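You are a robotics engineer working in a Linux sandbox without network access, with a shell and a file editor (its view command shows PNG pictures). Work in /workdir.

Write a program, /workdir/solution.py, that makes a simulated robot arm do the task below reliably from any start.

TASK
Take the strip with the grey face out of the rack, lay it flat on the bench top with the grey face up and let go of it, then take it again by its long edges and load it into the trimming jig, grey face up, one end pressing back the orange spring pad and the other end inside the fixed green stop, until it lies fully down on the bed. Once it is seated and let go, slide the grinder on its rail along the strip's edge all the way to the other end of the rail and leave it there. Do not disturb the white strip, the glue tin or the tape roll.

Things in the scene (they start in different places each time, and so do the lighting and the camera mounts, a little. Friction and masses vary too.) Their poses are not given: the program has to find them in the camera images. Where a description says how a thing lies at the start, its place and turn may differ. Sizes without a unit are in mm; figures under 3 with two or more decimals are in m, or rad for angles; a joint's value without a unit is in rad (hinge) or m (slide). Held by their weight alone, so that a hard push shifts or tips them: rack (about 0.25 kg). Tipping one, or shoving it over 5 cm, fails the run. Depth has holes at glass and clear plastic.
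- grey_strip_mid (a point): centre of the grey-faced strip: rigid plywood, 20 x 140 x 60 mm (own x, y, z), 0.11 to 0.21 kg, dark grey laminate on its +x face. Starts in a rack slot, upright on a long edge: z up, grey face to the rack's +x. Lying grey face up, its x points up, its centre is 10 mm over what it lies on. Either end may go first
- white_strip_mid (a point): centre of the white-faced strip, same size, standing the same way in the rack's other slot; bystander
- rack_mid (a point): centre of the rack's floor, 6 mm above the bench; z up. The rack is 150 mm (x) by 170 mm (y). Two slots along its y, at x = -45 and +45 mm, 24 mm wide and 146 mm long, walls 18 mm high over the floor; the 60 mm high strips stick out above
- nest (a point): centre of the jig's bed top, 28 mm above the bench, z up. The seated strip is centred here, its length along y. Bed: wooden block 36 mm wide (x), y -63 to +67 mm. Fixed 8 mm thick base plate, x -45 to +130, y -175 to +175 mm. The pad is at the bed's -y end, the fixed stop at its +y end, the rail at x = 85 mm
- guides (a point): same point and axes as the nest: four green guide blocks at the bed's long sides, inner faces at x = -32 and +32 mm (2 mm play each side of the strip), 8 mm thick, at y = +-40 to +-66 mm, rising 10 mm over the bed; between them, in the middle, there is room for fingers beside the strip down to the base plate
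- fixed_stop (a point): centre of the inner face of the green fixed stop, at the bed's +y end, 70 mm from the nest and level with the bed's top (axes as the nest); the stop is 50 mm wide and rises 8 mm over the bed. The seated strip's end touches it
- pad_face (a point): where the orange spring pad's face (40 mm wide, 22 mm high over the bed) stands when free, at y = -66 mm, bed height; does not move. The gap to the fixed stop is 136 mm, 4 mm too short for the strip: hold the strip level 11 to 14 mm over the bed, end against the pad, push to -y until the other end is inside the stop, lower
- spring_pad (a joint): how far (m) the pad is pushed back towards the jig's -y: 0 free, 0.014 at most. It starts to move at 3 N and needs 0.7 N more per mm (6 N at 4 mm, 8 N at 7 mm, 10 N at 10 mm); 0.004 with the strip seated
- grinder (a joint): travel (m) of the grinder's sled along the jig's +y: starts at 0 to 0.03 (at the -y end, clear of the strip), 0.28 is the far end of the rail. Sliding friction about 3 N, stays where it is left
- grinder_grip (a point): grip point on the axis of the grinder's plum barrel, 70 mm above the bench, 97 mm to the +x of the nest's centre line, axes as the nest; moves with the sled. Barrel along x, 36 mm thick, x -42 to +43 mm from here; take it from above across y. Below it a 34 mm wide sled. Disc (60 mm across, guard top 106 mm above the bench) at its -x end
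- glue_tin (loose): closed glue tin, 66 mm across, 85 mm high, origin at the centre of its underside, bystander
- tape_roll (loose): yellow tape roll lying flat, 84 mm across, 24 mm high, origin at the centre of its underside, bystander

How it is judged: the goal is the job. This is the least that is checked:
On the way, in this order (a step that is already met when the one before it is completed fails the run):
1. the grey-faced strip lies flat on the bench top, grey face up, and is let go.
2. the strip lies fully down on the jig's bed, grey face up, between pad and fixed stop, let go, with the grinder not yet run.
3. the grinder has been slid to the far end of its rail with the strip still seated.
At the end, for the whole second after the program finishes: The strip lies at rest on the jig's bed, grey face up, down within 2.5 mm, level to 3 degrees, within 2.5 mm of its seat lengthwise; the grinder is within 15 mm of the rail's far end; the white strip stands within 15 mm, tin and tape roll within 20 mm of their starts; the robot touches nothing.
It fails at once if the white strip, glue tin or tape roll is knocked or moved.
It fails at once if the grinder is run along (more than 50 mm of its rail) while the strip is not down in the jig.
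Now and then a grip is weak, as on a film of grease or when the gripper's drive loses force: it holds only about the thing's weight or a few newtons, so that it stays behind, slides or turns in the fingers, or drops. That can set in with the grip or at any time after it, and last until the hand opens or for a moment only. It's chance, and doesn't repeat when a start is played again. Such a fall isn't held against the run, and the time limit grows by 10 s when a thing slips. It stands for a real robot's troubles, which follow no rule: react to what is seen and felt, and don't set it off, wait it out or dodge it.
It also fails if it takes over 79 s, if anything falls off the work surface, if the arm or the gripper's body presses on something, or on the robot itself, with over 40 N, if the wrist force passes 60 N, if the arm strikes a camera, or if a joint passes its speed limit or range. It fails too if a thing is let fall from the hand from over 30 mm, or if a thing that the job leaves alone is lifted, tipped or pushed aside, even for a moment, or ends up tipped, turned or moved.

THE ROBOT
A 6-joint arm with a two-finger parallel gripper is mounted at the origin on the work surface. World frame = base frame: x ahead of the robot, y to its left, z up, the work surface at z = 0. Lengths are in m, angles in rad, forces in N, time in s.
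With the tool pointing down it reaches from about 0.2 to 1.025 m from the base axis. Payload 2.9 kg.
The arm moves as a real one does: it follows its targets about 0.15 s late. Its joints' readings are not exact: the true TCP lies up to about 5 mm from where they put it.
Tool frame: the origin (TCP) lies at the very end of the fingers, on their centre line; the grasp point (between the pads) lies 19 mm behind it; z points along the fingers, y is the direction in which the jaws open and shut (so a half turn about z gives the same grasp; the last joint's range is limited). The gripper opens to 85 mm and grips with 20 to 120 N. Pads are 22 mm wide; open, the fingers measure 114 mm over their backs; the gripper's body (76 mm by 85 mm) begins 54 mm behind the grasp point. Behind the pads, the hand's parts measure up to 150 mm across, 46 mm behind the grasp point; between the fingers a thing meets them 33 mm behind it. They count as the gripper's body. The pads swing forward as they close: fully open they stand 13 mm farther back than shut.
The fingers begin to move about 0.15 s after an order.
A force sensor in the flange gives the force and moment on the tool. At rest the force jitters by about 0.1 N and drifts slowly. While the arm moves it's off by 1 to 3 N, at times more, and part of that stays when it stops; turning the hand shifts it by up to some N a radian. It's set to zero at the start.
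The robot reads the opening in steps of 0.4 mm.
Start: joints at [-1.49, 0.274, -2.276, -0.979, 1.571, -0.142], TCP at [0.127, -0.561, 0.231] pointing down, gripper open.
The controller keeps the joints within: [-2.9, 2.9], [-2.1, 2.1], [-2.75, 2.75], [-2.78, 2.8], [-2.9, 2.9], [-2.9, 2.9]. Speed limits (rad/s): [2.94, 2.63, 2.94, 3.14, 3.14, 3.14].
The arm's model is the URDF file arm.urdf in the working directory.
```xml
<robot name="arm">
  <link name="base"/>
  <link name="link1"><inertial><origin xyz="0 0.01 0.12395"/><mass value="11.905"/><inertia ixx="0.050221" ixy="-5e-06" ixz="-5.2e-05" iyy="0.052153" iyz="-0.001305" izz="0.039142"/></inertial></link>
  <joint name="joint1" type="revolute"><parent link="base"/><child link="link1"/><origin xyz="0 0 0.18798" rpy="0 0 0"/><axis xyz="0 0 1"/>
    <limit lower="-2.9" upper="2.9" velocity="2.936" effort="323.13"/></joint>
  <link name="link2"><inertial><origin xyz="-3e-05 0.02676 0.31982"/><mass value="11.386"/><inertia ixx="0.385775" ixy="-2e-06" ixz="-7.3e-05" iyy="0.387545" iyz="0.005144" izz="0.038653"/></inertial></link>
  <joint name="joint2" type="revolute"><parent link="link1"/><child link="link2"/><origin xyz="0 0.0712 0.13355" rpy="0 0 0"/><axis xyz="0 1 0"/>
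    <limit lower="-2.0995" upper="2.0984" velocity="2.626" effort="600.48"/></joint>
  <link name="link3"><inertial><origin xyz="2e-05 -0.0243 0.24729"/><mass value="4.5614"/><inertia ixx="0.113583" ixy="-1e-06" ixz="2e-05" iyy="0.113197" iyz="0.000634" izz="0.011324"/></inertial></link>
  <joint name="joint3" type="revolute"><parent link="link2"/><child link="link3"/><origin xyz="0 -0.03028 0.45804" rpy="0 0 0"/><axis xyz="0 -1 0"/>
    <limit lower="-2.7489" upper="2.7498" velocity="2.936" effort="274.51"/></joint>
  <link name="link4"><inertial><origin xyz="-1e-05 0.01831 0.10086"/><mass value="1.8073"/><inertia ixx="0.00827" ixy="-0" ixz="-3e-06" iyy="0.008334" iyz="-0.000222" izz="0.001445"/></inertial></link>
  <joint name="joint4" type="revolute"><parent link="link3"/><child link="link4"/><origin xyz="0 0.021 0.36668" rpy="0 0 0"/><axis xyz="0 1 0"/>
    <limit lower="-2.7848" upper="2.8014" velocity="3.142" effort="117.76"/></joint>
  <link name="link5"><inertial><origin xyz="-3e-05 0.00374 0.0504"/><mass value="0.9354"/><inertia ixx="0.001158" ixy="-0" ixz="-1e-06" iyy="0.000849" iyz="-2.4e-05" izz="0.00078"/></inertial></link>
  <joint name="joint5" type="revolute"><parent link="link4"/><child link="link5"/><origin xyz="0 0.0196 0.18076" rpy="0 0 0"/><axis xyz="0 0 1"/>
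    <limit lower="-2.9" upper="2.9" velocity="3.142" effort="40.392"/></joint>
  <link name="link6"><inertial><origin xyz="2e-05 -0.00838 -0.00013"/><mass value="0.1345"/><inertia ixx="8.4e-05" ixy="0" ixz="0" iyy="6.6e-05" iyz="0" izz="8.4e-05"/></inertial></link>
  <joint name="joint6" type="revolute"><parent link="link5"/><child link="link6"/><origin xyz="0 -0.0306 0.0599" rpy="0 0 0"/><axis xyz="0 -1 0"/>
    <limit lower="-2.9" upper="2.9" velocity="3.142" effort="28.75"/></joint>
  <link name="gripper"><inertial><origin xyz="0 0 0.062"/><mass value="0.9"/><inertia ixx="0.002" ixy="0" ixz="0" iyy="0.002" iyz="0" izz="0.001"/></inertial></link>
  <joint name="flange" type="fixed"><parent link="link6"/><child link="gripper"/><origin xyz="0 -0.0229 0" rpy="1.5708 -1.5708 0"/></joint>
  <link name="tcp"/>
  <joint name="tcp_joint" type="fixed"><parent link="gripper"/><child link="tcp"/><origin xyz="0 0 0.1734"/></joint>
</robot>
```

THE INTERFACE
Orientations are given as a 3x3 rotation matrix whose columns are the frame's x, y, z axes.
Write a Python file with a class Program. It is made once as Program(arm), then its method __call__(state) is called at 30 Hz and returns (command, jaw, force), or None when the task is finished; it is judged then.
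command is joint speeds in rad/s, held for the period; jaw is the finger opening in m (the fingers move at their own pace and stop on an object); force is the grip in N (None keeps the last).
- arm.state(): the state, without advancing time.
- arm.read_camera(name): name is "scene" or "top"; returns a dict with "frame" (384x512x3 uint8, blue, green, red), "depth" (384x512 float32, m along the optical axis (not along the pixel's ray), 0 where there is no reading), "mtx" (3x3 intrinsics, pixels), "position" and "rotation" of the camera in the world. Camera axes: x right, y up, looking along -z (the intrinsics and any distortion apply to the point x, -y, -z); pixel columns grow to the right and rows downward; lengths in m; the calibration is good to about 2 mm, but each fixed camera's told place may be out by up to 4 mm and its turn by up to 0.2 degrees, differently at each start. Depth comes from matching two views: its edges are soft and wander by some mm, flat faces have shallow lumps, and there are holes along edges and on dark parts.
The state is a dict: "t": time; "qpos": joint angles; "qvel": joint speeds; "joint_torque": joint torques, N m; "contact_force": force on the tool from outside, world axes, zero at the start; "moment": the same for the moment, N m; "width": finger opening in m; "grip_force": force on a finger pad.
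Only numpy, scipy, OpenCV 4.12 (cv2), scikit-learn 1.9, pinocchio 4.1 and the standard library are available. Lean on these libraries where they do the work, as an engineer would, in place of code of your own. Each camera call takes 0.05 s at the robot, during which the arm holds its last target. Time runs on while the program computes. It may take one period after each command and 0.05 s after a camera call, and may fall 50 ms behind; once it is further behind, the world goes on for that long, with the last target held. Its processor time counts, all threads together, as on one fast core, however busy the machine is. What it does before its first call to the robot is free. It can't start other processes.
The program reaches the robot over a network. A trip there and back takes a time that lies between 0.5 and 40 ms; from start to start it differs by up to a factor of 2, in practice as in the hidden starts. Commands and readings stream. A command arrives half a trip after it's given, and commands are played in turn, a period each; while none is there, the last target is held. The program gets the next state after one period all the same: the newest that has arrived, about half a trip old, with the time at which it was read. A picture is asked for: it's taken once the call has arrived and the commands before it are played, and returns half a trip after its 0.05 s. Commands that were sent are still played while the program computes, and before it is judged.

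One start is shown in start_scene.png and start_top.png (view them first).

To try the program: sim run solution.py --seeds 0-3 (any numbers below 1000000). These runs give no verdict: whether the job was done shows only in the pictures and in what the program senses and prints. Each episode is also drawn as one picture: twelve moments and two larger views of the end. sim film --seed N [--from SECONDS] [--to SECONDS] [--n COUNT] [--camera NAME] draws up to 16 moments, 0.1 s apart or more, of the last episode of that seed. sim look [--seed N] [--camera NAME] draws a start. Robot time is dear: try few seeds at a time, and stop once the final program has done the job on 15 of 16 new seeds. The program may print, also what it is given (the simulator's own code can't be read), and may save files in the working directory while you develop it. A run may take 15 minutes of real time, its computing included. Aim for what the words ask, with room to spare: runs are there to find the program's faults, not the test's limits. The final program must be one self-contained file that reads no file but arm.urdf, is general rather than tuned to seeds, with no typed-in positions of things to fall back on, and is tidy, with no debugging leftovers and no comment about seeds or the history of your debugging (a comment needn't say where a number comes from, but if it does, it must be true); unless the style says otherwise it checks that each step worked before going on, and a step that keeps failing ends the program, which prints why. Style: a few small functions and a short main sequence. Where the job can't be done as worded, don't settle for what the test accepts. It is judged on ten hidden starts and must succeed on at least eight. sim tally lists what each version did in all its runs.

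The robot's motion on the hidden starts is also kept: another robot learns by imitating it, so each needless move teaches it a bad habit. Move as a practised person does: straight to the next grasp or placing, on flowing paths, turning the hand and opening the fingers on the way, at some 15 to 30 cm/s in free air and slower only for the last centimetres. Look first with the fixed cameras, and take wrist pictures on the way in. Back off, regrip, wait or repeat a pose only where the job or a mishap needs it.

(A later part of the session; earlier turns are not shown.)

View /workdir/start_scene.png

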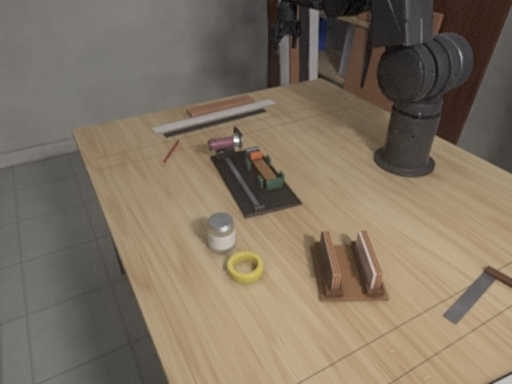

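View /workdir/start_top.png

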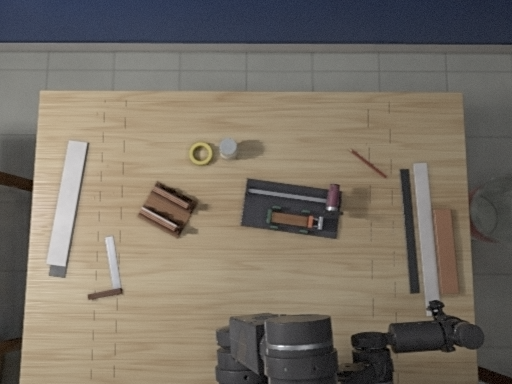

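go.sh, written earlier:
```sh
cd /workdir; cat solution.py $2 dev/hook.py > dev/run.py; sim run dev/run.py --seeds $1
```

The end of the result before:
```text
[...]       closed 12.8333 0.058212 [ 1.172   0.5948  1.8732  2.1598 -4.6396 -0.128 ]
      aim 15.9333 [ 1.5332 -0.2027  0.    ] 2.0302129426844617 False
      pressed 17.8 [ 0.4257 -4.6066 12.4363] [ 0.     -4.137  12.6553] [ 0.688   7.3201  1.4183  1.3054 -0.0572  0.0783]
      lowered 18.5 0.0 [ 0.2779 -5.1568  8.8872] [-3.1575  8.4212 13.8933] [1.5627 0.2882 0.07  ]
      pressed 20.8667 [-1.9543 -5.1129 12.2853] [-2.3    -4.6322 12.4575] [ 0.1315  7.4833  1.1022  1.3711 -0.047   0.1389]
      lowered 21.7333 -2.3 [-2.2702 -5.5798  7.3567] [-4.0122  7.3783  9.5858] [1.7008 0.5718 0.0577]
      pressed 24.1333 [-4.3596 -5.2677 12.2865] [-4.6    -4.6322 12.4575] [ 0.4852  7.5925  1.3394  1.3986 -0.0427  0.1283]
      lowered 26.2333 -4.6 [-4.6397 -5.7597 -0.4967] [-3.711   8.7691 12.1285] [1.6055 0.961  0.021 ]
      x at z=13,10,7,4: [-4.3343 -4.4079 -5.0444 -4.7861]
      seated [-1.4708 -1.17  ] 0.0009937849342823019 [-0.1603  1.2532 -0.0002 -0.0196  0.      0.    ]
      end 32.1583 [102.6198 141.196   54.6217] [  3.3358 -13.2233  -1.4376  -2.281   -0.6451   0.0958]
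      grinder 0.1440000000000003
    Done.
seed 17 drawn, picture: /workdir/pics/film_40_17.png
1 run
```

```bash
cd /workdir && cat -n dev/src.py | sed -n 1,360p
```

```bash
cd /workdir && cat -n dev/src.py | sed -n 361,720p; cat dev/go.sh dev/noprobe.py dev/hook.py; sim tally
```

```text
     1	"""Lay the grey-faced strip flat, load it into the trimming jig and run the grinder along it.
     2	
     3	Poses are 4x4 matrices. A strip's pose has its origin in the middle of the bare face, y along
     4	its length and z out through the grey face.
     5	"""
     6	import cv2
     7	import numpy as np
     8	import pinocchio as pin
     9	from numpy.linalg import inv, norm
    10	from scipy import ndimage
    11	from scipy.optimize import least_squares, lsq_linear
    12	
    13	MM, DT = 1e-3, 1 / 30
    14	X, Y, Z = np.eye(3)
    15	FAST, NEAR = .28, .08                           # m/s in free air and close to things
    16	SOFT, HARD, TOUCH = .016, .008, .005            # m/s where soft or hard contact may come, and where it is due
    17	LAG = .18                                       # s from giving a target to reading the arm there
    18	TURN = 1.8                                      # rad/s of the hand
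    19	GRIP = 60                                       # N
    20	LIMITS = np.array([2.9, 2.1, 2.75, 2.78, 2.9, 2.9]) - .03
    21	TILT = np.radians(45)                           # lean of hand and strip when the strip meets the bench
    22	BED = .028                                      # height of the jig's bed
    23	LOOKS_LOWER = 1.6 * MM                          # bias of a strip's fitted height when it is seen against the jig
    24	TRIES = 4
    25	
    26	
    27	class Failed(Exception):
    28	    """The job cannot go on."""
    29	
    30	
    31	class Mishap(Exception):
    32	    """The strip is not where it should be; it has to be found and taken again."""
    33	
    34	
    35	# ---------------------------------------------------------------- geometry
    36	
    37	def pose(position=(0, 0, 0), rotvec=(0, 0, 0)):
    38	    T = np.eye(4)
    39	    T[:3, :3], T[:3, 3] = pin.exp3(np.asarray(rotvec, float)), position
    40	    return T
    41	
    42	
    43	def apply(T, points):
    44	    return np.asarray(points) @ T[:3, :3].T + T[:3, 3]
    45	
    46	
    47	def raised(T, height):
    48	    return pose(height * Z) @ T
    49	
    50	
    51	def yaw(T):
    52	    return np.arctan2(T[1, 0], T[0, 0])
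    53	
    54	
    55	def difference(a, b):
    56	    """World shift and turn that take pose a to pose b."""
    57	    return np.r_[b[:3, 3] - a[:3, 3], pin.log3(b[:3, :3] @ a[:3, :3].T)]
    58	
    59	
    60	def shifted(T, step):
    61	    return pose(T[:3, 3] + step[:3], step[3:]) @ pose(-T[:3, 3]) @ T
    62	
    63	
    64	def polar(T):
    65	    """A pose with its place as (radius, azimuth, height) and its turn relative to the azimuth."""
    66	    azimuth = np.arctan2(T[1, 3], T[0, 3])
    67	    return pose(azimuth * Y, -azimuth * Z) @ T
    68	
    69	
    70	def cartesian(P):
    71	    return inv(pose(P[1, 3] * Y, -P[1, 3] * Z)) @ P
    72	
    73	
    74	def box(x0, x1, y0, y1, z0, z1):
    75	    return np.array([[x0, y0, z0], [x1, y1, z1]]) * MM
    76	
    77	
    78	def corners(boxes):
    79	    """Indexed by box, face, corner, axis."""
    80	    b = np.asarray(boxes)[:, :, None, None]
    81	    return b[:, 0] + FACES * (b[:, 1] - b[:, 0])
    82	
    83	
    84	FACES = np.array([[np.roll([side, a, b], axis) for a, b in ((0, 0), (1, 0), (1, 1), (0, 1))]
    85	                  for axis in range(3) for side in (0, 1)])
    86	HALF_TURN = pose(rotvec=np.pi * Z)
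    87	DOWN = pose(rotvec=np.pi * (X + Y) / np.sqrt(2))    # the hand pointing down a frame's z, jaws along its x
    88	STANDING = pose((-.01, 0, .03), np.pi / 2 * Y)      # a standing strip, from the middle of its lower edge
    89	CELL = 4 * MM
    90	GRID = np.dstack(np.meshgrid(np.arange(.15, .95, CELL), np.arange(-.6, .6, CELL), [0.], indexing='ij'))
    91	
    92	# Shapes as boxes. The jig's and the rack's origins are at bench level.
    93	FENCE = [box(-25, 25, 70, 83, 8, 36), *[box(x, x + 8, y, y + 26, 8, 38) for x in (32, -40) for y in (-66, 40)]]
    94	JIG = [box(-45, 130, -175, 175, 0, 8), box(77.5, 92.5, -162, 162, 8, 20), box(-18, 18, -63, 67, 8, 28),
    95	       box(-20, 20, -77.5, -66, 29, 50), *FENCE]
    96	RACK = [box(-75, 75, -85, 85, 0, 6), *[box(x - 20, x + 20, -81, 81, 6, 24) for x in (-45, 45)],
    97	        *[box(x + a, x + b, -70, 70, 24, 66) for x in (-45, 45) for a, b in ((-10, 5), (5, 10))]]
    98	STRIP = [box(-30, 30, -70, 70, 0, 15), box(-30, 30, -70, 70, 15, 20)]
    99	HAND = [box(-14, 14, -50, -28, -50, 0), box(-14, 14, 28, 50, -50, 0), box(-22, 22, -70, 70, -100, -40),
   100	        box(-42, 42, -42, 42, -260, -70)]
   101	
   102	
   103	# ---------------------------------------------------------------- seeing
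   104	
   105	class View:
   106	    """One picture with the world point of each pixel, the pixels to ignore and what lay behind at the start."""
   107	
   108	    def __init__(self, shot, correction=np.eye(4)):
   109	        self.image, self.K, depth = shot['frame'].astype('f'), np.asarray(shot['mtx']), shot['depth']
   110	        told = pose(shot['position'])
   111	        told[:3, :3] = np.asarray(shot['rotation']) * [1, -1, -1]
   112	        self.correction, self.pose = correction, correction @ told
   113	        v, u = np.indices(depth.shape)
   114	        rays = np.dstack([u, v, np.ones_like(u)]) @ inv(self.K).T
   115	        self.points = apply(self.pose, rays * np.where(depth > 0, depth, np.nan)[..., None])
   116	        self.heights = cv2.medianBlur(np.nan_to_num(self.points[..., 2]).astype('f'), 5)
   117	        self.hidden, self.backdrop = np.zeros(depth.shape, bool), self.image[..., :0]
   118	
   119	    def project(self, points):
   120	        p = apply(inv(self.pose), points) @ self.K.T
   121	        return p[..., :2] / p[..., 2:]
   122	
   123	    def sample(self, picture, points):
   124	        u, v = np.moveaxis(self.project(points), -1, 0)
   125	        return ndimage.map_coordinates(picture, [v, u], order=1)
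   126	
   127	    def colour(self, points):
   128	        """Blue, green and red at world points."""
   129	        return np.array([self.sample(self.image[..., c], points) for c in range(3)])
   130	
   131	    def warmth(self, points):
   132	        """High for wood, lit or shaded, and near zero for grey."""
   133	        return self.sample(self.image[..., 2] - self.image[..., 0], points)
   134	
   135	    def outline(self, T, boxes, margin=0):
   136	        mask = np.zeros(self.hidden.shape, np.uint8)
   137	        for uv in self.project(apply(T, corners(boxes))):
   138	            cv2.fillConvexPoly(mask, cv2.convexHull(np.round(uv).astype(np.int32).reshape(-1, 2)), 1)
   139	        return cv2.dilate(mask, np.ones((2 * margin + 1,) * 2)) > 0
   140	
   141	
   142	def levelling(view):
   143	    """The correction of a camera's pose that puts the bench it sees at z = 0."""
   144	    eye, p = view.pose[:3, 3], view.points[::2, ::2].reshape(-1, 3)
   145	    p = p[(abs(p[:, 2]) < .02) & (norm(p, axis=1) < .9)]
   146	    A, keep = np.c_[p[:, :2] - eye[:2], np.ones(len(p))], np.ones(len(p), bool)
   147	    for _ in range(5):
   148	        plane = np.linalg.lstsq(A[keep], p[keep, 2], rcond=None)[0]
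   149	        error = p[:, 2] - A @ plane
   150	        keep = abs(error) < 2.3 * error[keep].std()
   151	    return pose(eye - plane[2] * Z, (-plane[1], plane[0], 0)) @ pose(-eye)
   152	
   153	
   154	def render(view, pixels, T, boxes):
   155	    """The share of each pixel covered by each box's three near faces, then the background's terms."""
   156	    b, eye = np.asarray(boxes), apply(inv(T), view.pose[:3, 3])
   157	    uv = view.project(apply(T, corners(b)[np.arange(len(b))[:, None], 2 * np.arange(3) + (eye > b.mean(1))]))
   158	    side = np.roll(uv, -1, 2) - uv
   159	    inward = side[..., ::-1] * [1, -1] / (norm(side, axis=-1, keepdims=True) + 1e-9)
   160	    inward *= np.sign((inward * (uv.mean(2, keepdims=True) - uv)).sum(-1, keepdims=True))
   161	    lines = np.concatenate([inward, -(inward * uv).sum(-1, keepdims=True)], -1).astype('f')
   162	    edge = np.tanh(1.15 * lines.reshape(-1, 3) @ pixels).reshape(len(b), 3, 2, 2, -1)
   163	    cover = np.maximum(edge.mean(2), 0).prod(2) * ((eye < b[:, 0]) | (eye > b[:, 1]))[..., None]
   164	    free = np.ones(pixels.shape[1], 'f')
   165	    for i in np.lexsort((norm(b.mean(1) - eye, axis=1), -apply(T, b[:, 0])[:, 2].round(3))):
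   166	        cover[i] *= free
   167	        free = np.maximum(free - cover[i].sum(0), 0)
   168	    u, v = pixels[:2].astype(int)
   169	    return np.vstack([*cover, free, free * view.backdrop[v, u].T / 128])
   170	
   171	
   172	def fit(views, T, boxes, axes=(0, 1, 5)):
   173	    """Refine a pose along some of its own six axes by matching evenly coloured faces to the pictures."""
   174	    units = np.diag([1, 1, 1, 12, 12, 12])[list(axes)] * .2 * MM
   175	    patches = []
   176	    for view in views:
   177	        v, u = np.nonzero(view.outline(T, boxes, 3) & ~view.hidden)
   178	        if len(u):
   179	            patches.append((view, np.float32([u, v, np.ones_like(u)]), view.image[v, u], np.ones(len(u), 'f')))
   180	    for _ in range(14):
   181	        H, g = np.eye(len(units)), np.zeros(len(units))
   182	        for view, pixels, seen, trust in patches:
   183	            A = render(view, pixels, T, boxes)
   184	            paint = inv(A * trust @ A.T + .01 * np.eye(len(A), dtype='f')) @ (A * trust)
   185	            colours = paint @ seen
   186	            error = seen - A.T @ colours
   187	            J = np.array([(render(view, pixels, T @ pose(d[:3], d[3:]), boxes) - A).T @ colours for d in units])
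   188	            J = (J - A.T @ (paint @ J)).reshape(len(units), -1)
   189	            trust[:] = 1 / (1 + (error ** 2).mean(1) / 15 ** 2)
   190	            weighted = J * np.repeat(trust, 3)
   191	            H, g = H + weighted @ J.T, g + weighted @ error.ravel()
   192	        step = 1.2 * np.linalg.solve(H, g)
   193	        T = T @ pose(*np.split(step @ units, 2))
   194	        if abs(step).max() < .2:
   195	            break
   196	    return T
   197	
   198	
   199	def rectangles(mask, points, least):
   200	    """Pose (y along the long side), width, length and points of each large enough patch of a mask."""
   201	    labels = ndimage.label(mask)[0]
   202	    for i in np.nonzero(np.bincount(labels.ravel())[1:] >= least)[0] + 1:
   203	        p = points[(labels == i) & np.isfinite(points[..., 0])]
   204	        centre, (a, b), angle = cv2.minAreaRect(np.float32(p[:, :2]))
   205	        yield pose([*centre, 0], np.radians(angle + 90 * (a > b)) * Z), min(a, b), max(a, b), p
   206	
   207	
   208	def find_jig(top):
   209	    """Rough pose of the grey base plate, turned so that the wooden bed is where it belongs."""
   210	    warmth = top.warmth(GRID + .008 * Z)
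   211	    grey = ndimage.binary_fill_holes(ndimage.binary_closing(warmth < .4 * np.median(warmth), iterations=3))
   212	    grey = cv2.morphologyEx(np.uint8(grey), cv2.MORPH_OPEN, cv2.getStructuringElement(cv2.MORPH_ELLIPSE, (21, 21)))
   213	    bed = np.linspace((0, -.05, BED), (0, .05, BED), 20)
   214	    for plate, width, length, _ in rectangles(grey, GRID, 1500):
   215	        if np.hypot(width - .175, length - .35) < .04:
   216	            return max((plate @ turn @ pose(-.0425 * X) for turn in (np.eye(4), HALF_TURN)),
   217	                       key=lambda T: top.warmth(apply(T, bed)).mean())
   218	    raise Failed('the jig is not in view')
   219	
   220	
   221	def find_rack(top, scene):
   222	    """Poses of the rack and the grey strip. The white laminate's rim tells which strip is which and how they face."""
   223	    ridges = [T for T, width, length, _ in rectangles(abs(top.heights - .065) < .02, top.points, 80)
   224	              if width < .04 and .115 < length < .17]
   225	    pairs = [(a, b) for a in ridges for b in ridges if abs(norm((a - b)[:3, 3]) - .09) < .015]
   226	    if not pairs:
   227	        raise Failed('the rack with its two strips is not in view')
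   228	    a, b = pairs[0]
   229	    along = a[:3, 1] + b[:3, 1] * np.sign(a[:3, 1] @ b[:3, 1])
   230	    rack = fit([top, scene], pose((a + b)[:3, 3] / 2, np.arctan2(-along[0], along[1]) * Z), RACK)
   231	    rims = np.array([np.linspace((x, -.055, .066), (x, .055, .066), 20) for x in (.005, .0075, .01)])
   232	
   233	    def whiteness(option):
   234	        rim = apply(option[0], rims + option[1] * X)
   235	        return sum(np.median(view.colour(rim)[0], axis=1).max() for view in (top, scene))
   236	    rack, slot = max(((rack @ turn, x) for turn in (np.eye(4), HALF_TURN) for x in (-.045, .045)), key=whiteness)
   237	    rack = fit([top, scene], rack, RACK)
   238	    return rack, rack @ pose((-slot, 0, .006)) @ STANDING
   239	
   240	
   241	def find_grinder(view, jig):
   242	    """Place of the plum barrel along the jig's y."""
   243	    y = np.arange(-.2, .2, MM)
   244	    b, g, r = view.colour(apply(jig, np.dstack(np.meshgrid(np.linspace(.085, .125, 9), y, [.07])))).mean(2)
   245	    plum = (r + b - 2 * g) / (r + b + 2 * g)
   246	    if plum.max() < .04:
   247	        raise Failed('the grinder is not in view')
   248	    return np.median(y[plum > plum.max() / 2])
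   249	
   250	
   251	def stands(strip):
   252	    return abs(strip[2, 2]) < .5
   253	
   254	
   255	def on_bench(strip):
   256	    return strip[2, 2] > .99 and strip[2, 3] < 4 * MM
   257	
   258	
   259	def in_seat(strip, jig):
   260	    ends = apply(inv(jig) @ strip, [.07 * Y, -.07 * Y])
   261	    return abs(abs(ends) - [0, .07, BED]).max() < 3 * MM
   262	
   263	
   264	def height_error(view, strip):
   265	    """How much higher than expected the depth picture shows the top of the strip."""
   266	    centre, along = apply(strip, .01 * Z), strip[:3, 1]
   267	    line = centre + (.03 if stands(strip) else .01) * Z + np.outer(np.linspace(-.055, .055, 23), along)
   268	    errors = (view.sample(view.heights, line) - line[:, 2])[~view.sample(view.hidden, line)]
   269	    return np.median(errors) if len(errors) else np.inf
   270	
   271	
   272	def box_from_depth(rough, points):
   273	    """Pose of the strip's centre that suits the points best, started from lying flat and from standing."""
   274	    def distances(step, start):
   275	        d = abs(apply(inv(shifted(start, step)), points)) - [.03, .07, .01]
   276	        return norm(np.maximum(d, 0), axis=1) + np.minimum(d.max(1), 0)
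   277	    top = np.percentile(points[:, 2], 80)
   278	    starts = [raised(rough, top - .01), raised(rough, top - .03) @ pose(rotvec=np.pi / 2 * Y)]
   279	    results = [least_squares(distances, np.zeros(6), args=(start,), loss='soft_l1', f_scale=2 * MM,
   280	                             x_scale=[1, 1, 1, 20, 20, 20], max_nfev=25) for start in starts]
   281	    start, best = min(zip(starts, results), key=lambda pair: pair[1].cost)
   282	    return shifted(start, best.x)
   283	
   284	
   285	class Bench:
   286	    """The scene as found at the start, and later looks at it."""
   287	
   288	    def __init__(self, robot):
   289	        shots = {name: robot.arm.read_camera(name) for name in ('top', 'scene')}
   290	        top, scene = views = [View(shot, levelling(View(shot))) for shot in shots.values()]
   291	        jigs = [fit([top], find_jig(top), JIG)]
   292	        jigs.append(fit([scene], jigs[0], JIG))
   293	        self.robot, self.jig = robot, shifted(jigs[0], difference(*jigs) / 2)
   294	        self.start = {name: View(shots[name], pose((self.jig - jig)[:3, 3]) @ view.correction)
   295	                      for name, view, jig in zip(shots, views, jigs)}       # both cameras now agree on the jig
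   296	        self.rack, self.strip = find_rack(*self.start.values())
   297	        self.grinder = find_grinder(self.start['top'], self.jig)
   298	        self.wood = np.median(scene.warmth(GRID))
   299	        self.things = np.vstack([view.points[(abs(view.heights - .074) < .056) & np.isfinite(view.points[..., 0])]
   300	                                 for view in self.start.values()])
   301	        self.room = self.clearances()
   302	
   303	    def clearances(self):
   304	        """Distance from each point of GRID to the nearest thing; tall things are given a wider berth."""
   305	        colour = self.start['top'].colour(GRID)
   306	        hue = colour / (colour.sum(0) + 1)
   307	        taken = ndimage.binary_opening(norm(hue - np.median(hue, (1, 2), keepdims=True), axis=0) > .055)
   308	        edges = [low + (np.arange(n + 1) - .5) * CELL for n, low in zip(taken.shape, GRID[0, 0])]
   309	        x, y, z = self.things.T
   310	        taken |= np.histogram2d(x, y, edges)[0] > 0
   311	        taken |= ndimage.distance_transform_edt(np.histogram2d(x[z > .05], y[z > .05], edges)[0] == 0) * CELL < .025
   312	        for T, (low, high) in ((self.jig, JIG[0]), (self.rack, RACK[0])):
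   313	            p = apply(inv(T), GRID)
   314	            taken |= ((p > low) & (p < high))[..., :2].all(-1)
   315	        return ndimage.distance_transform_edt(np.pad(~taken[1:-1, 1:-1], 1)) * CELL
   316	
   317	    def safe_height(self, a, b):
   318	        """Height at which the strip clears everything on the way from pose a to pose b."""
   319	        path = [cartesian(P)[:2, 3] for P in np.linspace(polar(a), polar(b), 12)]
   320	        beside = np.min([norm(self.things[:, :2] - p, axis=1) for p in path], axis=0) < .1
   321	        return self.things[beside, 2].max(initial=.03) + .025
   322	
   323	    def look(self, name='scene'):
   324	        view = View(self.robot.arm.read_camera(name), self.start[name].correction)
   325	        view.hidden, view.backdrop = view.outline(self.robot.hand, HAND, 1), self.start[name].image
   326	        return view
   327	
   328	    def shows_grey(self, view, strip, face=.02):
   329	        line = apply(strip, np.linspace((0, -.05, face), (0, .05, face), 21))
   330	        return np.median(view.warmth(line)) < .4 * self.wood
   331	
   332	    def confirm(self):
   333	        """Whether the strip is about where it was last known to be; a lying strip's pose is refined."""
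   334	        view, strip = self.look(), self.strip
   335	        if not stands(strip):
   336	            strip = fit([view], fit([view], strip, STRIP), STRIP)
   337	        print('  confirm', difference(self.strip, strip) * [1e3, 1e3, 1e3, 57, 57, 57], height_error(view, strip))  #D
   338	        if abs(height_error(view, strip)) > (.012 if stands(strip) else .006):
   339	            return False
   340	        self.strip = strip
   341	        return stands(strip) or self.shows_grey(view, strip)
   342	
   343	    def search(self):
   344	        """Find a strip that has gone astray as the largest thing that was not there at the start."""
   345	        top, scene = views = self.look('top'), self.look()
   346	        arm = ndimage.binary_dilation(scene.heights > .13, iterations=5) | scene.hidden
   347	        new = (scene.heights - self.start['scene'].heights > .009) & (norm(scene.points, axis=-1) < 1) & ~arm
   348	        found = list(rectangles(ndimage.binary_opening(new & (scene.heights > .01), iterations=2), scene.points, 120))
   349	        if not found:
   350	            raise Failed('the strip is nowhere to be seen')
   351	        rough, _, _, points = max(found, key=lambda patch: len(patch[3]))
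   352	        centre = box_from_depth(rough, points)
   353	        if apply(inv(centre), scene.pose[:3, 3])[2] < 0:
   354	            centre = centre @ pose(rotvec=np.pi * Y)
   355	        if not self.shows_grey(scene, centre, .01):
   356	            centre = centre @ pose(rotvec=np.pi * Y)
   357	        top.hidden |= ndimage.binary_dilation(top.heights > .13, iterations=3)
   358	        strip = fit(views, fit(views, centre @ pose(-.01 * Z), STRIP, range(6)), STRIP, range(6))
   359	        print('  search', len(points), difference(centre @ pose(-.01 * Z), strip) * [1e3, 1e3, 1e3, 57, 57, 57], strip[:3, 3], strip[:3, 2], apply(inv(self.jig), strip[:3, 3]))  #D
   360	        if strip[2, 2] < -.5 or abs(strip[2, 1]) > .5:
```

```text
   361	            raise Failed('the strip has fallen grey face down or on end')
   362	        if stands(strip):
   363	            strip = pose(apply(strip, .01 * Z) - .03 * Z, np.arctan2(strip[1, 2], strip[0, 2]) * Z) @ STANDING
   364	        elif on_bench(strip):
   365	            strip = fit(views, pose(strip[:3, 3] * [1, 1, 0], yaw(strip) * Z), STRIP)
   366	        self.strip = strip
   367	
   368	    def seated(self):
   369	        """Whether the strip is seen in its seat. One that rides on a guide or the stop appears out of place."""
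   370	        view, seat = self.look(), raised(self.jig, BED)
   371	        view.hidden |= view.outline(self.jig, FENCE[:3])
   372	        offset = (inv(seat) @ fit([view], raised(seat, -LOOKS_LOWER), STRIP, (0, 1)))[:2, 3]
   373	        print('  seated', offset * 1e3, height_error(view, seat), difference(pose(), inv(seat) @ fit([view], seat, STRIP, (0, 1, 3))) * [1e3, 1e3, 1e3, 57, 57, 57])  #D
   374	        return abs(offset).max() < 5.5 * MM and abs(height_error(view, seat)) < .006 and self.shows_grey(view, seat)
   375	
   376	
   377	# ---------------------------------------------------------------- moving
   378	
   379	class Robot:
   380	    """The arm. Motions are generators that yield joint speeds."""
   381	
   382	    def __init__(self, arm):
   383	        self.arm, self.model = arm, pin.buildModelFromUrdf('arm.urdf')
   384	        self.data, self.tcp = self.model.createData(), self.model.getFrameId('tcp')
   385	        self.state = arm.state()
   386	        self.q, self.jaw = np.array(self.state['qpos']), .085
   387	        self.slackened = False      # whether the present grip has been felt to give way
   388	
   389	    @property
   390	    def hand(self):
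   391	        return self.forward(np.array(self.state['qpos']))
   392	
   393	    @property
   394	    def target(self):
   395	        return self.forward(self.q)
   396	
   397	    def forward(self, q):
   398	        pin.framesForwardKinematics(self.model, self.data, q)
   399	        return self.data.oMf[self.tcp].homogeneous.copy()
   400	
   401	    def inverse(self, T, q):
   402	        """Joints near q for pose T. At a joint's limit the place is kept and the hand leans."""
   403	        weights = np.array([1, 1, 1, .1, .1, .1])
   404	        for _ in range(3):
   405	            J = pin.computeFrameJacobian(self.model, self.data, q, self.tcp, pin.LOCAL_WORLD_ALIGNED)
   406	            error = difference(self.forward(q), T)
   407	            q = q + lsq_linear(J * weights[:, None], error * weights, (-LIMITS - q, LIMITS - q), 'bvls').x
   408	        return q
   409	
   410	    def joints_at(self, T):
   411	        """The joints after a move to pose T."""
   412	        start, q = polar(self.target), self.q
   413	        for share in np.linspace(0, 1, 9)[1:]:
   414	            q = self.inverse(cartesian(shifted(start, share * difference(start, polar(T)))), q)
   415	        return q
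   416	
   417	    def handy(self, T):
   418	        """Of the two equal grasps, the one that turns the last joint least and leaves it room."""
   419	        def effort(grasp):
   420	            last = self.joints_at(grasp)[5]
   421	            return abs(last - self.q[5]) + .7 * abs(last)
   422	        return min((T, T @ HALF_TURN), key=effort)
   423	
   424	    def feeler(self):
   425	        """A function that gives force and moment on the hand beyond what they are now."""
   426	        def wrench():
   427	            return np.r_[self.state['contact_force'], self.state['moment']]
   428	        zero = wrench()
   429	        return lambda: wrench() - zero
   430	
   431	    def holds(self, thickness):
   432	        return abs(self.state['width'] - thickness) < .007
   433	
   434	    def step(self, T):
   435	        speeds = (self.inverse(T, self.q) - self.q) / DT
   436	        speeds /= max(1, (abs(speeds) / self.model.velocityLimit).max() / .8)
   437	        self.q = self.q + speeds * DT
   438	        return speeds
   439	
   440	    def wait(self, seconds):
   441	        for _ in range(round(seconds / DT)):
   442	            yield np.zeros(6)
   443	
   444	    def move(self, *legs, holding=None):
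   445	        """Flow through legs of (pose, speed[, jaw]) on arcs about the base, minding a held thickness."""
   446	        poses = [polar(self.target)] + [polar(leg[0]) for leg in legs]
   447	        steps = [difference(a, b) for a, b in zip(poses, poses[1:])]
   448	        spans = [max(norm(d[:3] * [1, P[0, 3] + d[0] / 2, 1]) / leg[1], norm(d[3:]) / TURN, DT)
   449	                 for P, d, leg in zip(poses, steps, legs)]
   450	        starts = np.cumsum([0] + spans)
   451	        easing = np.hanning(7 + round(30 * max(leg[1] for leg in legs)))[1:-1]
   452	        ticks = np.arange(int(starts[-1] / DT) + 2) * DT
   453	        shares = [np.convolve(np.diff(np.clip((ticks - t) / span, 0, 1)), easing / easing.sum()).cumsum()
   454	                  for t, span in zip(starts, spans)]
   455	        for progress in np.transpose(shares):
   456	            if holding and not self.holds(holding):
   457	                raise Mishap('the strip slipped out of the fingers')
   458	            self.slackened |= self.state['grip_force'] < GRIP / 2
   459	            P = poses[0]
   460	            for share, d, leg in zip(progress, steps, legs):
   461	                P = shifted(P, share * d)
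   462	                if share > .15 and len(leg) > 2:
   463	                    self.jaw = leg[2]
   464	            yield self.step(cartesian(P))
   465	
   466	    def creep(self, way, length, fastest, force, beyond=0., feel=None):
   467	        """Feel along a unit direction until a force is met, and return whether it was.
   468	
   469	        With `beyond`, a hard stop is expected at `length`: the hand slows for it and may pass it by that much.
   470	        """
   471	        feel, end = feel or self.feeler(), self.target[:3, 3] @ way + length
   472	        while True:
   473	            left = end - self.hand[:3, 3] @ way
   474	            speed = np.clip(3 * (left - 2 * MM), TOUCH, fastest) if beyond else fastest
   475	            met = -feel()[:3] @ way > force or norm(feel()[:3]) > 22
   476	            if met or left < MM - beyond or (self.target - self.hand)[:3, 3] @ way > .012:
   477	                yield self.step(pose(-LAG * speed * way) @ self.target)
   478	                return met
   479	            yield self.step(pose(speed * DT * way) @ self.target)
   480	
   481	    def fingers(self, jaw):
   482	        """Open or close the fingers and wait until they stand still."""
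   483	        self.jaw = jaw
   484	        yield from self.wait(.2)
   485	        widths = [self.state['width']]
   486	        while len(widths) < 3 or (np.ptp(widths[-3:]) > .5 * MM and len(widths) < 45):
   487	            yield from self.wait(DT)
   488	            widths.append(self.state['width'])
   489	        self.slackened = False
   490	
   491	
   492	# ---------------------------------------------------------------- the job
   493	
   494	def leaning(spot):
   495	    """Pose of the strip with a long edge on the bench, ready to lie down on the spot."""
   496	    return spot @ pose(.03 * X, (np.pi / 2 - TILT) * Y) @ pose(-.03 * X)
   497	
   498	
   499	def choose_spot(robot, bench, held=None):
   500	    """Pose on the free bench with the least travel and turning on the way to the jig.
   501	
   502	    The hand leans sideways or a little inwards there: leaning outwards would bring the wrist down on the bench.
   503	    """
   504	    places = GRID[::4, ::4][abs(norm(GRID[::4, ::4], axis=-1) - .64) < .185][:, None]
   505	    headings = np.arctan2(places[..., 1], places[..., 0]) + np.radians([-120, -105, -90, 90, 105, 120])
   506	    ahead = np.dstack([np.cos(headings), np.sin(headings), 0 * headings])
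   507	    spare = np.inf
   508	    for x, y, need in ((0, 0, .08), (0, .045, .06), (0, -.045, .06), (-.08, 0, .06), (-.14, 0, .06)):
   509	        cells = (places + x * ahead + y * np.cross(Z, ahead) - GRID[0, 0])[..., :2] / CELL
   510	        spare = np.minimum(spare, ndimage.map_coordinates(bench.room, np.moveaxis(cells, -1, 0), order=1) - need)
   511	    turning = np.arccos((ahead @ bench.strip[:3, 2]).clip(-1, 1)) + np.arccos(abs(np.cos(headings - yaw(bench.jig))))
   512	    travel = norm(places - bench.strip[:3, 3], axis=-1) + norm(places - bench.jig[:3, 3], axis=-1)
   513	    cost = travel + .1 * turning - 3 * np.minimum(spare, .025)
   514	    for i, j in np.argwhere(spare > 0)[np.argsort(cost[spare > 0])][:200]:
   515	        spot = pose(places[i, 0], headings[i, j] * Z)
   516	        if held is None or (abs(robot.joints_at(leaning(spot) @ held)) < LIMITS - .15).all():
   517	            return spot
   518	    raise Failed('there is no free place on the bench to lay the strip')
   519	
   520	
   521	def take_standing(robot, bench):
   522	    """Take the standing strip by its faces. Returns the hand's pose relative to the strip."""
   523	    strip = bench.strip
   524	    grasp = robot.handy(strip @ inv(STANDING) @ pose(.035 * Z) @ DOWN)
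   525	    yield from robot.move((raised(grasp, .085), FAST, .045), (raised(grasp, .03), FAST), (grasp, NEAR))
   526	    feel = robot.feeler()  #D
   527	    yield from robot.fingers(0)
   528	    print('  closed', robot.state['t'], robot.state['width'], feel())  #D
   529	    if not robot.holds(.02):
   530	        raise Mishap('the fingers missed the standing strip')
   531	    return inv(strip) @ grasp
   532	
   533	
   534	def take_lying(robot, bench):
   535	    """Take the lying strip by its long edges. Returns the hand's pose relative to the strip."""
   536	    strip = bench.strip
   537	    grasp = robot.handy(strip @ pose(.002 * Z) @ DOWN)
   538	    above = [(raised(grasp, .05), FAST, .085)] if norm((grasp - robot.target)[:2, 3]) > .015 else []
   539	    if on_bench(strip):
   540	        yield from robot.move(*above, (raised(grasp, .03), FAST, .085), (grasp, NEAR))
   541	    else:
   542	        yield from robot.move(*above, (grasp @ pose(-.022 * Z), NEAR, .08))
   543	        yield from robot.wait(.2)
   544	        if (yield from robot.creep(grasp[:3, 2], .022, HARD, 5)):
   545	            yield from robot.move((robot.hand @ pose(-.008 * Z), NEAR))     # the pads swing forward as they close
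   546	    yield from robot.fingers(0)
   547	    print('  closed', robot.state['t'], robot.state['width'], difference(grasp, robot.hand) * 1e3)  #D
   548	    if not robot.holds(.058):
   549	        raise Mishap('the fingers missed the lying strip')
   550	    return inv(strip) @ shifted(grasp, difference(grasp, robot.hand) * [1, 1, 1, 0, 0, 0])
   551	
   552	
   553	def carry(robot, bench, goal, thickness):
   554	    """Lift the strip clear of everything on the way and bring the hand down to the goal."""
   555	    start, height = robot.target, bench.safe_height(robot.target, goal)
   556	    below = .035 if stands(bench.strip) else 0
   557	    lift, drop = (max(height + below - T[2, 3], .03) for T in (start, goal))
   558	    yield from robot.move((raised(start, .02), 1.5 * NEAR), (raised(start, lift), FAST), (raised(goal, drop), FAST),
   559	                          (raised(goal, .02), FAST), (goal, NEAR), holding=thickness)
   560	
   561	
   562	def lay_flat(robot, bench):
   563	    """Lean the strip on a long edge, then draw the lower finger away so that it sinks onto its back."""
   564	    held = yield from take_standing(robot, bench)
   565	    spot = choose_spot(robot, bench, held)
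   566	    lean = leaning(spot) @ held
   567	    print('  spot', spot[:2, 3], np.degrees(yaw(spot)))  #D
   568	    yield from carry(robot, bench, raised(lean, .017), .02)
   569	    yield from robot.wait(.15)
   570	    touched = yield from robot.creep(-Z, .016, SOFT, 3, beyond=.012)
   571	    print('  touch', robot.state['t'], difference(lean, robot.hand)[:3] * 1e3)  #D
   572	    if not touched or not robot.holds(.02):
   573	        raise Mishap('the strip did not meet the bench')
   574	    bench.strip = spot
   575	    yield from robot.fingers(.032)
   576	    free = pose(-.035 * spot[:3, 0]) @ robot.target
   577	    yield from robot.move((free, NEAR), (pose(.035 * Z - .015 * spot[:3, 0]) @ free, FAST),
   578	                          (raised(robot.handy(spot @ DOWN), .065), FAST, .085))
   579	    if not bench.confirm():
   580	        raise Mishap('the strip is not lying grey face up where it was laid')
   581	
   582	
   583	def put_back(robot, bench, spot):
   584	    """Put a strip held by its long edges down on the bench, where it comes to lie level."""
   585	    hand = robot.handy(spot @ DOWN)
   586	    yield from carry(robot, bench, raised(hand, .028), .058)
   587	    yield from robot.wait(.15)
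   588	    yield from robot.creep(-Z, .025, HARD, 3, beyond=.012)
   589	    bench.strip = spot
   590	    yield from robot.fingers(.085)
   591	    yield from robot.move((raised(hand, .065), FAST))
   592	    if not bench.confirm():
   593	        raise Mishap('the strip is not lying grey face up where it was put')
   594	
   595	
   596	def aim(robot, bench, held):
   597	    """Bring the strip over the bed and see where it really is. Returns the hand's pose for a seated strip,
   598	    or None if the strip has shifted in the fingers."""
   599	    bed, ahead = raised(bench.jig, BED), pose(.012 * bench.jig[:3, 1] + .03 * Z)
   600	    if (robot.handy(bed @ held) - bed @ held)[:3, 1].any():
   601	        held = HALF_TURN @ held
   602	    yield from carry(robot, bench, ahead @ bed @ held, .058)
   603	    yield from robot.wait(.25)
   604	    view = bench.look()
   605	    believed = pose((robot.hand - robot.target)[:3, 3] - LOOKS_LOWER * Z) @ ahead @ bed
   606	    seen = fit([view], fit([view], believed, STRIP, (0, 1)), STRIP, (0, 1))
   607	    error, rise = (seen - believed)[:3, 3], height_error(view, raised(seen, LOOKS_LOWER))
   608	    print('  aim', robot.state['t'], error * 1e3, rise * 1e3, robot.slackened)  #D
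   609	    error = error + AIM_FAULT(bench)  #D
   610	    if norm(error) < .018 and abs(rise) < .007 and not robot.slackened:
   611	        return pose(-error) @ bed @ held
   612	
   613	
   614	def load(robot, bench, seat):
   615	    """Press the pad back with one end, lower the strip between the guides and let go.
   616	
   617	    The push slopes down a little, since joints that reverse under load stick and pull the hand off its line.
   618	    """
   619	    axes, x, feel = bench.jig[:3, :3], 0, robot.feeler()
   620	
   621	    def offset(T):
   622	        return (T - seat)[:3, 3] @ axes
   623	
   624	    def before_pad():
   625	        return pose(axes @ [x, .013, .0195]) @ seat, .05
   626	
   627	    yield from robot.move(before_pad(), holding=.058)
   628	    for _ in range(3):
   629	        pressed = yield from robot.creep(axes @ [0, -np.cos(.38), -np.sin(.38)], .025, SOFT, 7.3, feel=feel)
   630	        print('  pressed', robot.state['t'], offset(robot.hand) * 1e3, offset(robot.target) * 1e3, feel())  #D
   631	        if not pressed or feel()[2] > 7:
   632	            raise Mishap('the strip did not press the spring pad back')
   633	        if not (yield from robot.creep(-Z, offset(robot.target)[2], HARD, 7, beyond=.006, feel=feel)):
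   634	            raise Mishap('the strip did not meet the bed')
   635	        force, moment = feel().reshape(2, 3) @ axes
   636	        print('  lowered', robot.state['t'], x * 1e3, offset(robot.hand) * 1e3, force, moment)  #D
   637	        if offset(robot.hand)[2] < .005:
   638	            break
   639	        if force[1] > 5:    # still against the pad, so a guide bears the strip: step away from that side
   640	            x += 2.3 * MM * np.sign(moment[1] + .18 * force[0])
   641	        yield from robot.move((raised(robot.target, .02 - offset(robot.target)[2]), .05), before_pad(), holding=.058)
   642	        yield from robot.wait(LAG)
   643	    else:
   644	        raise Mishap('the strip does not pass between the guides')
   645	    yield from PROBE(robot, lambda x, y, z: pose(axes @ [x, y, z]) @ seat, lambda: offset(robot.hand), axes, x, offset(robot.target)[1])  #D
   646	    bench.strip = raised(bench.jig, BED)
   647	    robot.seat = seat, axes  #D
   648	    yield from robot.fingers(.075)
   649	
   650	
   651	def reach_grinder(robot, bench):
   652	    """Put the open fingers either side of the barrel."""
   653	    grip = robot.handy(bench.jig @ pose((.102, bench.grinder, .054), np.pi / 2 * Z) @ DOWN)
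   654	    yield from robot.move((raised(robot.target, .025), 1.5 * NEAR), (raised(robot.target, .125 - robot.target[2, 3]), FAST),
   655	                          (raised(grip, .07), FAST, .06), (raised(grip, .035), FAST), (grip, NEAR))
   656	
   657	
   658	def run_grinder(robot, bench):
   659	    """Slide the grinder to the rail's end. The fingers just enclose the barrel: a tight grip would fight the rail."""
   660	    along, grip = bench.jig[:3, 1], robot.target
   661	
   662	    def place(y):
   663	        return pose((y - bench.grinder) * along) @ grip
   664	
   665	    yield from robot.fingers(.038)
   666	    yield from robot.move(*[(place(y), .18) for y in np.linspace(bench.grinder, .112, 9)[1:]], (place(.13), NEAR))
   667	    feel = robot.feeler()  #D
   668	    yield from robot.creep(along, .015, SOFT, 7, beyond=.012)
   669	    print('  end', robot.state['t'], apply(inv(bench.jig), robot.hand[:3, 3]) * 1e3, feel())  #D
   670	    yield from robot.fingers(.048)
   671	    yield from robot.move((raised(robot.target, .03), 1.5 * NEAR), (raised(robot.target, .085), FAST))
   672	    yield from robot.wait(.2)
   673	    bench.grinder = find_grinder(bench.look(), bench.jig)
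   674	    print('  grinder', bench.grinder)  #D
   675	    return bench.grinder > .135
   676	
   677	
   678	def recover(robot, bench):
   679	    """Let go, get the hand out of the way and find the strip."""
   680	    yield from robot.fingers(min(max(robot.state['width'] + .014, .032), .078))
   681	    back = robot.target @ pose(-.03 * Z)
   682	    clear = pose(back[:3, 3] * [1, 1, 0] + max(back[2, 3], .125) * Z, yaw(back) * Z) @ pose(rotvec=np.pi * X)
   683	    yield from robot.move(*[(back, NEAR)] * bool(robot.target[2, 3] < .09), (clear, FAST))
   684	    if not ((stands(bench.strip) or on_bench(bench.strip)) and bench.confirm()):
   685	        yield from robot.move((pose(.08 * Z, -.7 * Z) @ clear, FAST))
   686	        yield from robot.wait(.2)
   687	        bench.search()
   688	
   689	
   690	def seat_strip(robot, bench):
   691	    """One try, from wherever the strip is. Returns whether it is seated and the hand is at the grinder."""
   692	    if in_seat(bench.strip, bench.jig):
   693	        yield from reach_grinder(robot, bench)
   694	        return True
   695	    if stands(bench.strip):
   696	        yield from lay_flat(robot, bench)
   697	    elif not on_bench(bench.strip):
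   698	        yield from take_lying(robot, bench)
   699	        yield from put_back(robot, bench, choose_spot(robot, bench))
   700	    held = yield from take_lying(robot, bench)
   701	    seat = yield from aim(robot, bench, held)
   702	    if seat is None:
   703	        print('The strip has shifted in the fingers.')
   704	        yield from put_back(robot, bench, bench.strip)
   705	        return False
   706	    yield from load(robot, bench, seat)
   707	    yield from reach_grinder(robot, bench)
   708	    if not bench.seated():
   709	        raise Mishap('the strip is not in its seat')
   710	    return True
   711	
   712	
   713	def main(robot):
   714	    bench = Bench(robot)
   715	    for _ in range(TRIES):
   716	        try:
   717	            if (yield from seat_strip(robot, bench)):
   718	                break
   719	        except Mishap as mishap:
   720	            print(f"{robot.state['t']:.1f} s: {mishap}")
cd /workdir; cat dev/src.py $2 dev/hook.py > dev/run.py; sim run dev/run.py --seeds $1

def PROBE(*a):
    yield from ()
def AIM_FAULT(b): return 0

import pickle, os
np.set_printoptions(precision=4,suppress=True,linewidth=200)
class _Arm:
    def __init__(s,arm): s.arm=arm; s.shots=[]; s.p=None
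    def state(s): return s.arm.state()
    def read_camera(s,n):
        c=s.arm.read_camera(n); r=s.p.robot; s.shots.append((n,c,r.state['t'],r.q.copy(),None)); return c
_P=Program
class Program(_P):
    def __init__(s,arm):
        s.a=_Arm(arm); s.a.p=s; super().__init__(s.a); s.log=[]
        s.k=len([f for f in os.listdir('/workdir/data') if f.startswith('run')]); print('log',s.k); s.dump()
    def dump(s):
        pickle.dump((s.log,s.a.shots),open(f'/workdir/data/run{s.k}.pkl','wb'))
    def __call__(s,st):
        try: o=super().__call__(st)
        except Exception:
            s.dump(); raise
        s.log.append((st,s.robot.q.copy(),s.robot.jaw))
        if hasattr(s.robot,'seat'):
            seat,axes=s.robot.seat; del s.robot.seat
            P=np.array([(s.robot.forward(l[0]['qpos'])-seat)[:3,3]@axes for l in s.log[-200:]])*1e3
            print('  x at z=13,10,7,4:',np.array([P[np.nonzero(P[:,2]>z)[0][-1],0] for z in (13,10,7,4)]))
        if o is None or np.linalg.norm(st['contact_force'])>40: s.dump()
        return o
versions 1-2: 13 runs
version 3, dev/run.py: 1 runs, on seeds 0; peak wrist force 0 N, highest fall 0 mm, largest shift of a thing to be left alone 0 mm
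version 4, dev/run.py: 1 runs, on seeds 2; peak wrist force 30 N, highest fall 1 mm, largest shift of a thing to be left alone 2 mm
version 5, dev/run.py: 1 runs, on seeds 2; peak wrist force 62 N, highest fall 1 mm, largest shift of a thing to be left alone 1 mm
version 6, dev/run.py: 2 runs, on seeds 2-3; peak wrist force 35 N, highest fall 0 mm, largest shift of a thing to be left alone 2 mm
version 7, dev/run.py: 6 runs, on seeds 4-9; peak wrist force 61 N, highest fall 0 mm, largest shift of a thing to be left alone 3 mm
version 8, dev/run.py: 1 runs, on seeds 6; peak wrist force 22 N, highest fall 0 mm, largest shift of a thing to be left alone 2 mm
version 9, dev/run.py: 2 runs, on seeds 10-11; peak wrist force 32 N, highest fall 3 mm, largest shift of a thing to be left alone 3 mm
version 10, dev/run.py: 4 runs, on seeds 0-2,10; peak wrist force 60 N, highest fall 0 mm, largest shift of a thing to be left alone 3 mm
version 11, dev/run.py: 6 runs, on seeds 0,10,12-15; peak wrist force 41 N, highest fall 0 mm, largest shift of a thing to be left alone 3 mm
version 12, dev/run.py: 1 runs, on seeds 15; peak wrist force 20 N, highest fall 0 mm, largest shift of a thing to be left alone 0 mm
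version 13, dev/run.py: 1 runs, on seeds 16; peak wrist force 24 N, highest fall 0 mm, largest shift of a thing to be left alone 0 mm
version 14, dev/run.py: 1 runs, on seeds 17; peak wrist force 20 N, highest fall 0 mm, largest shift of a thing to be left alone 2 mm
The program as it stands hasn't run.
```

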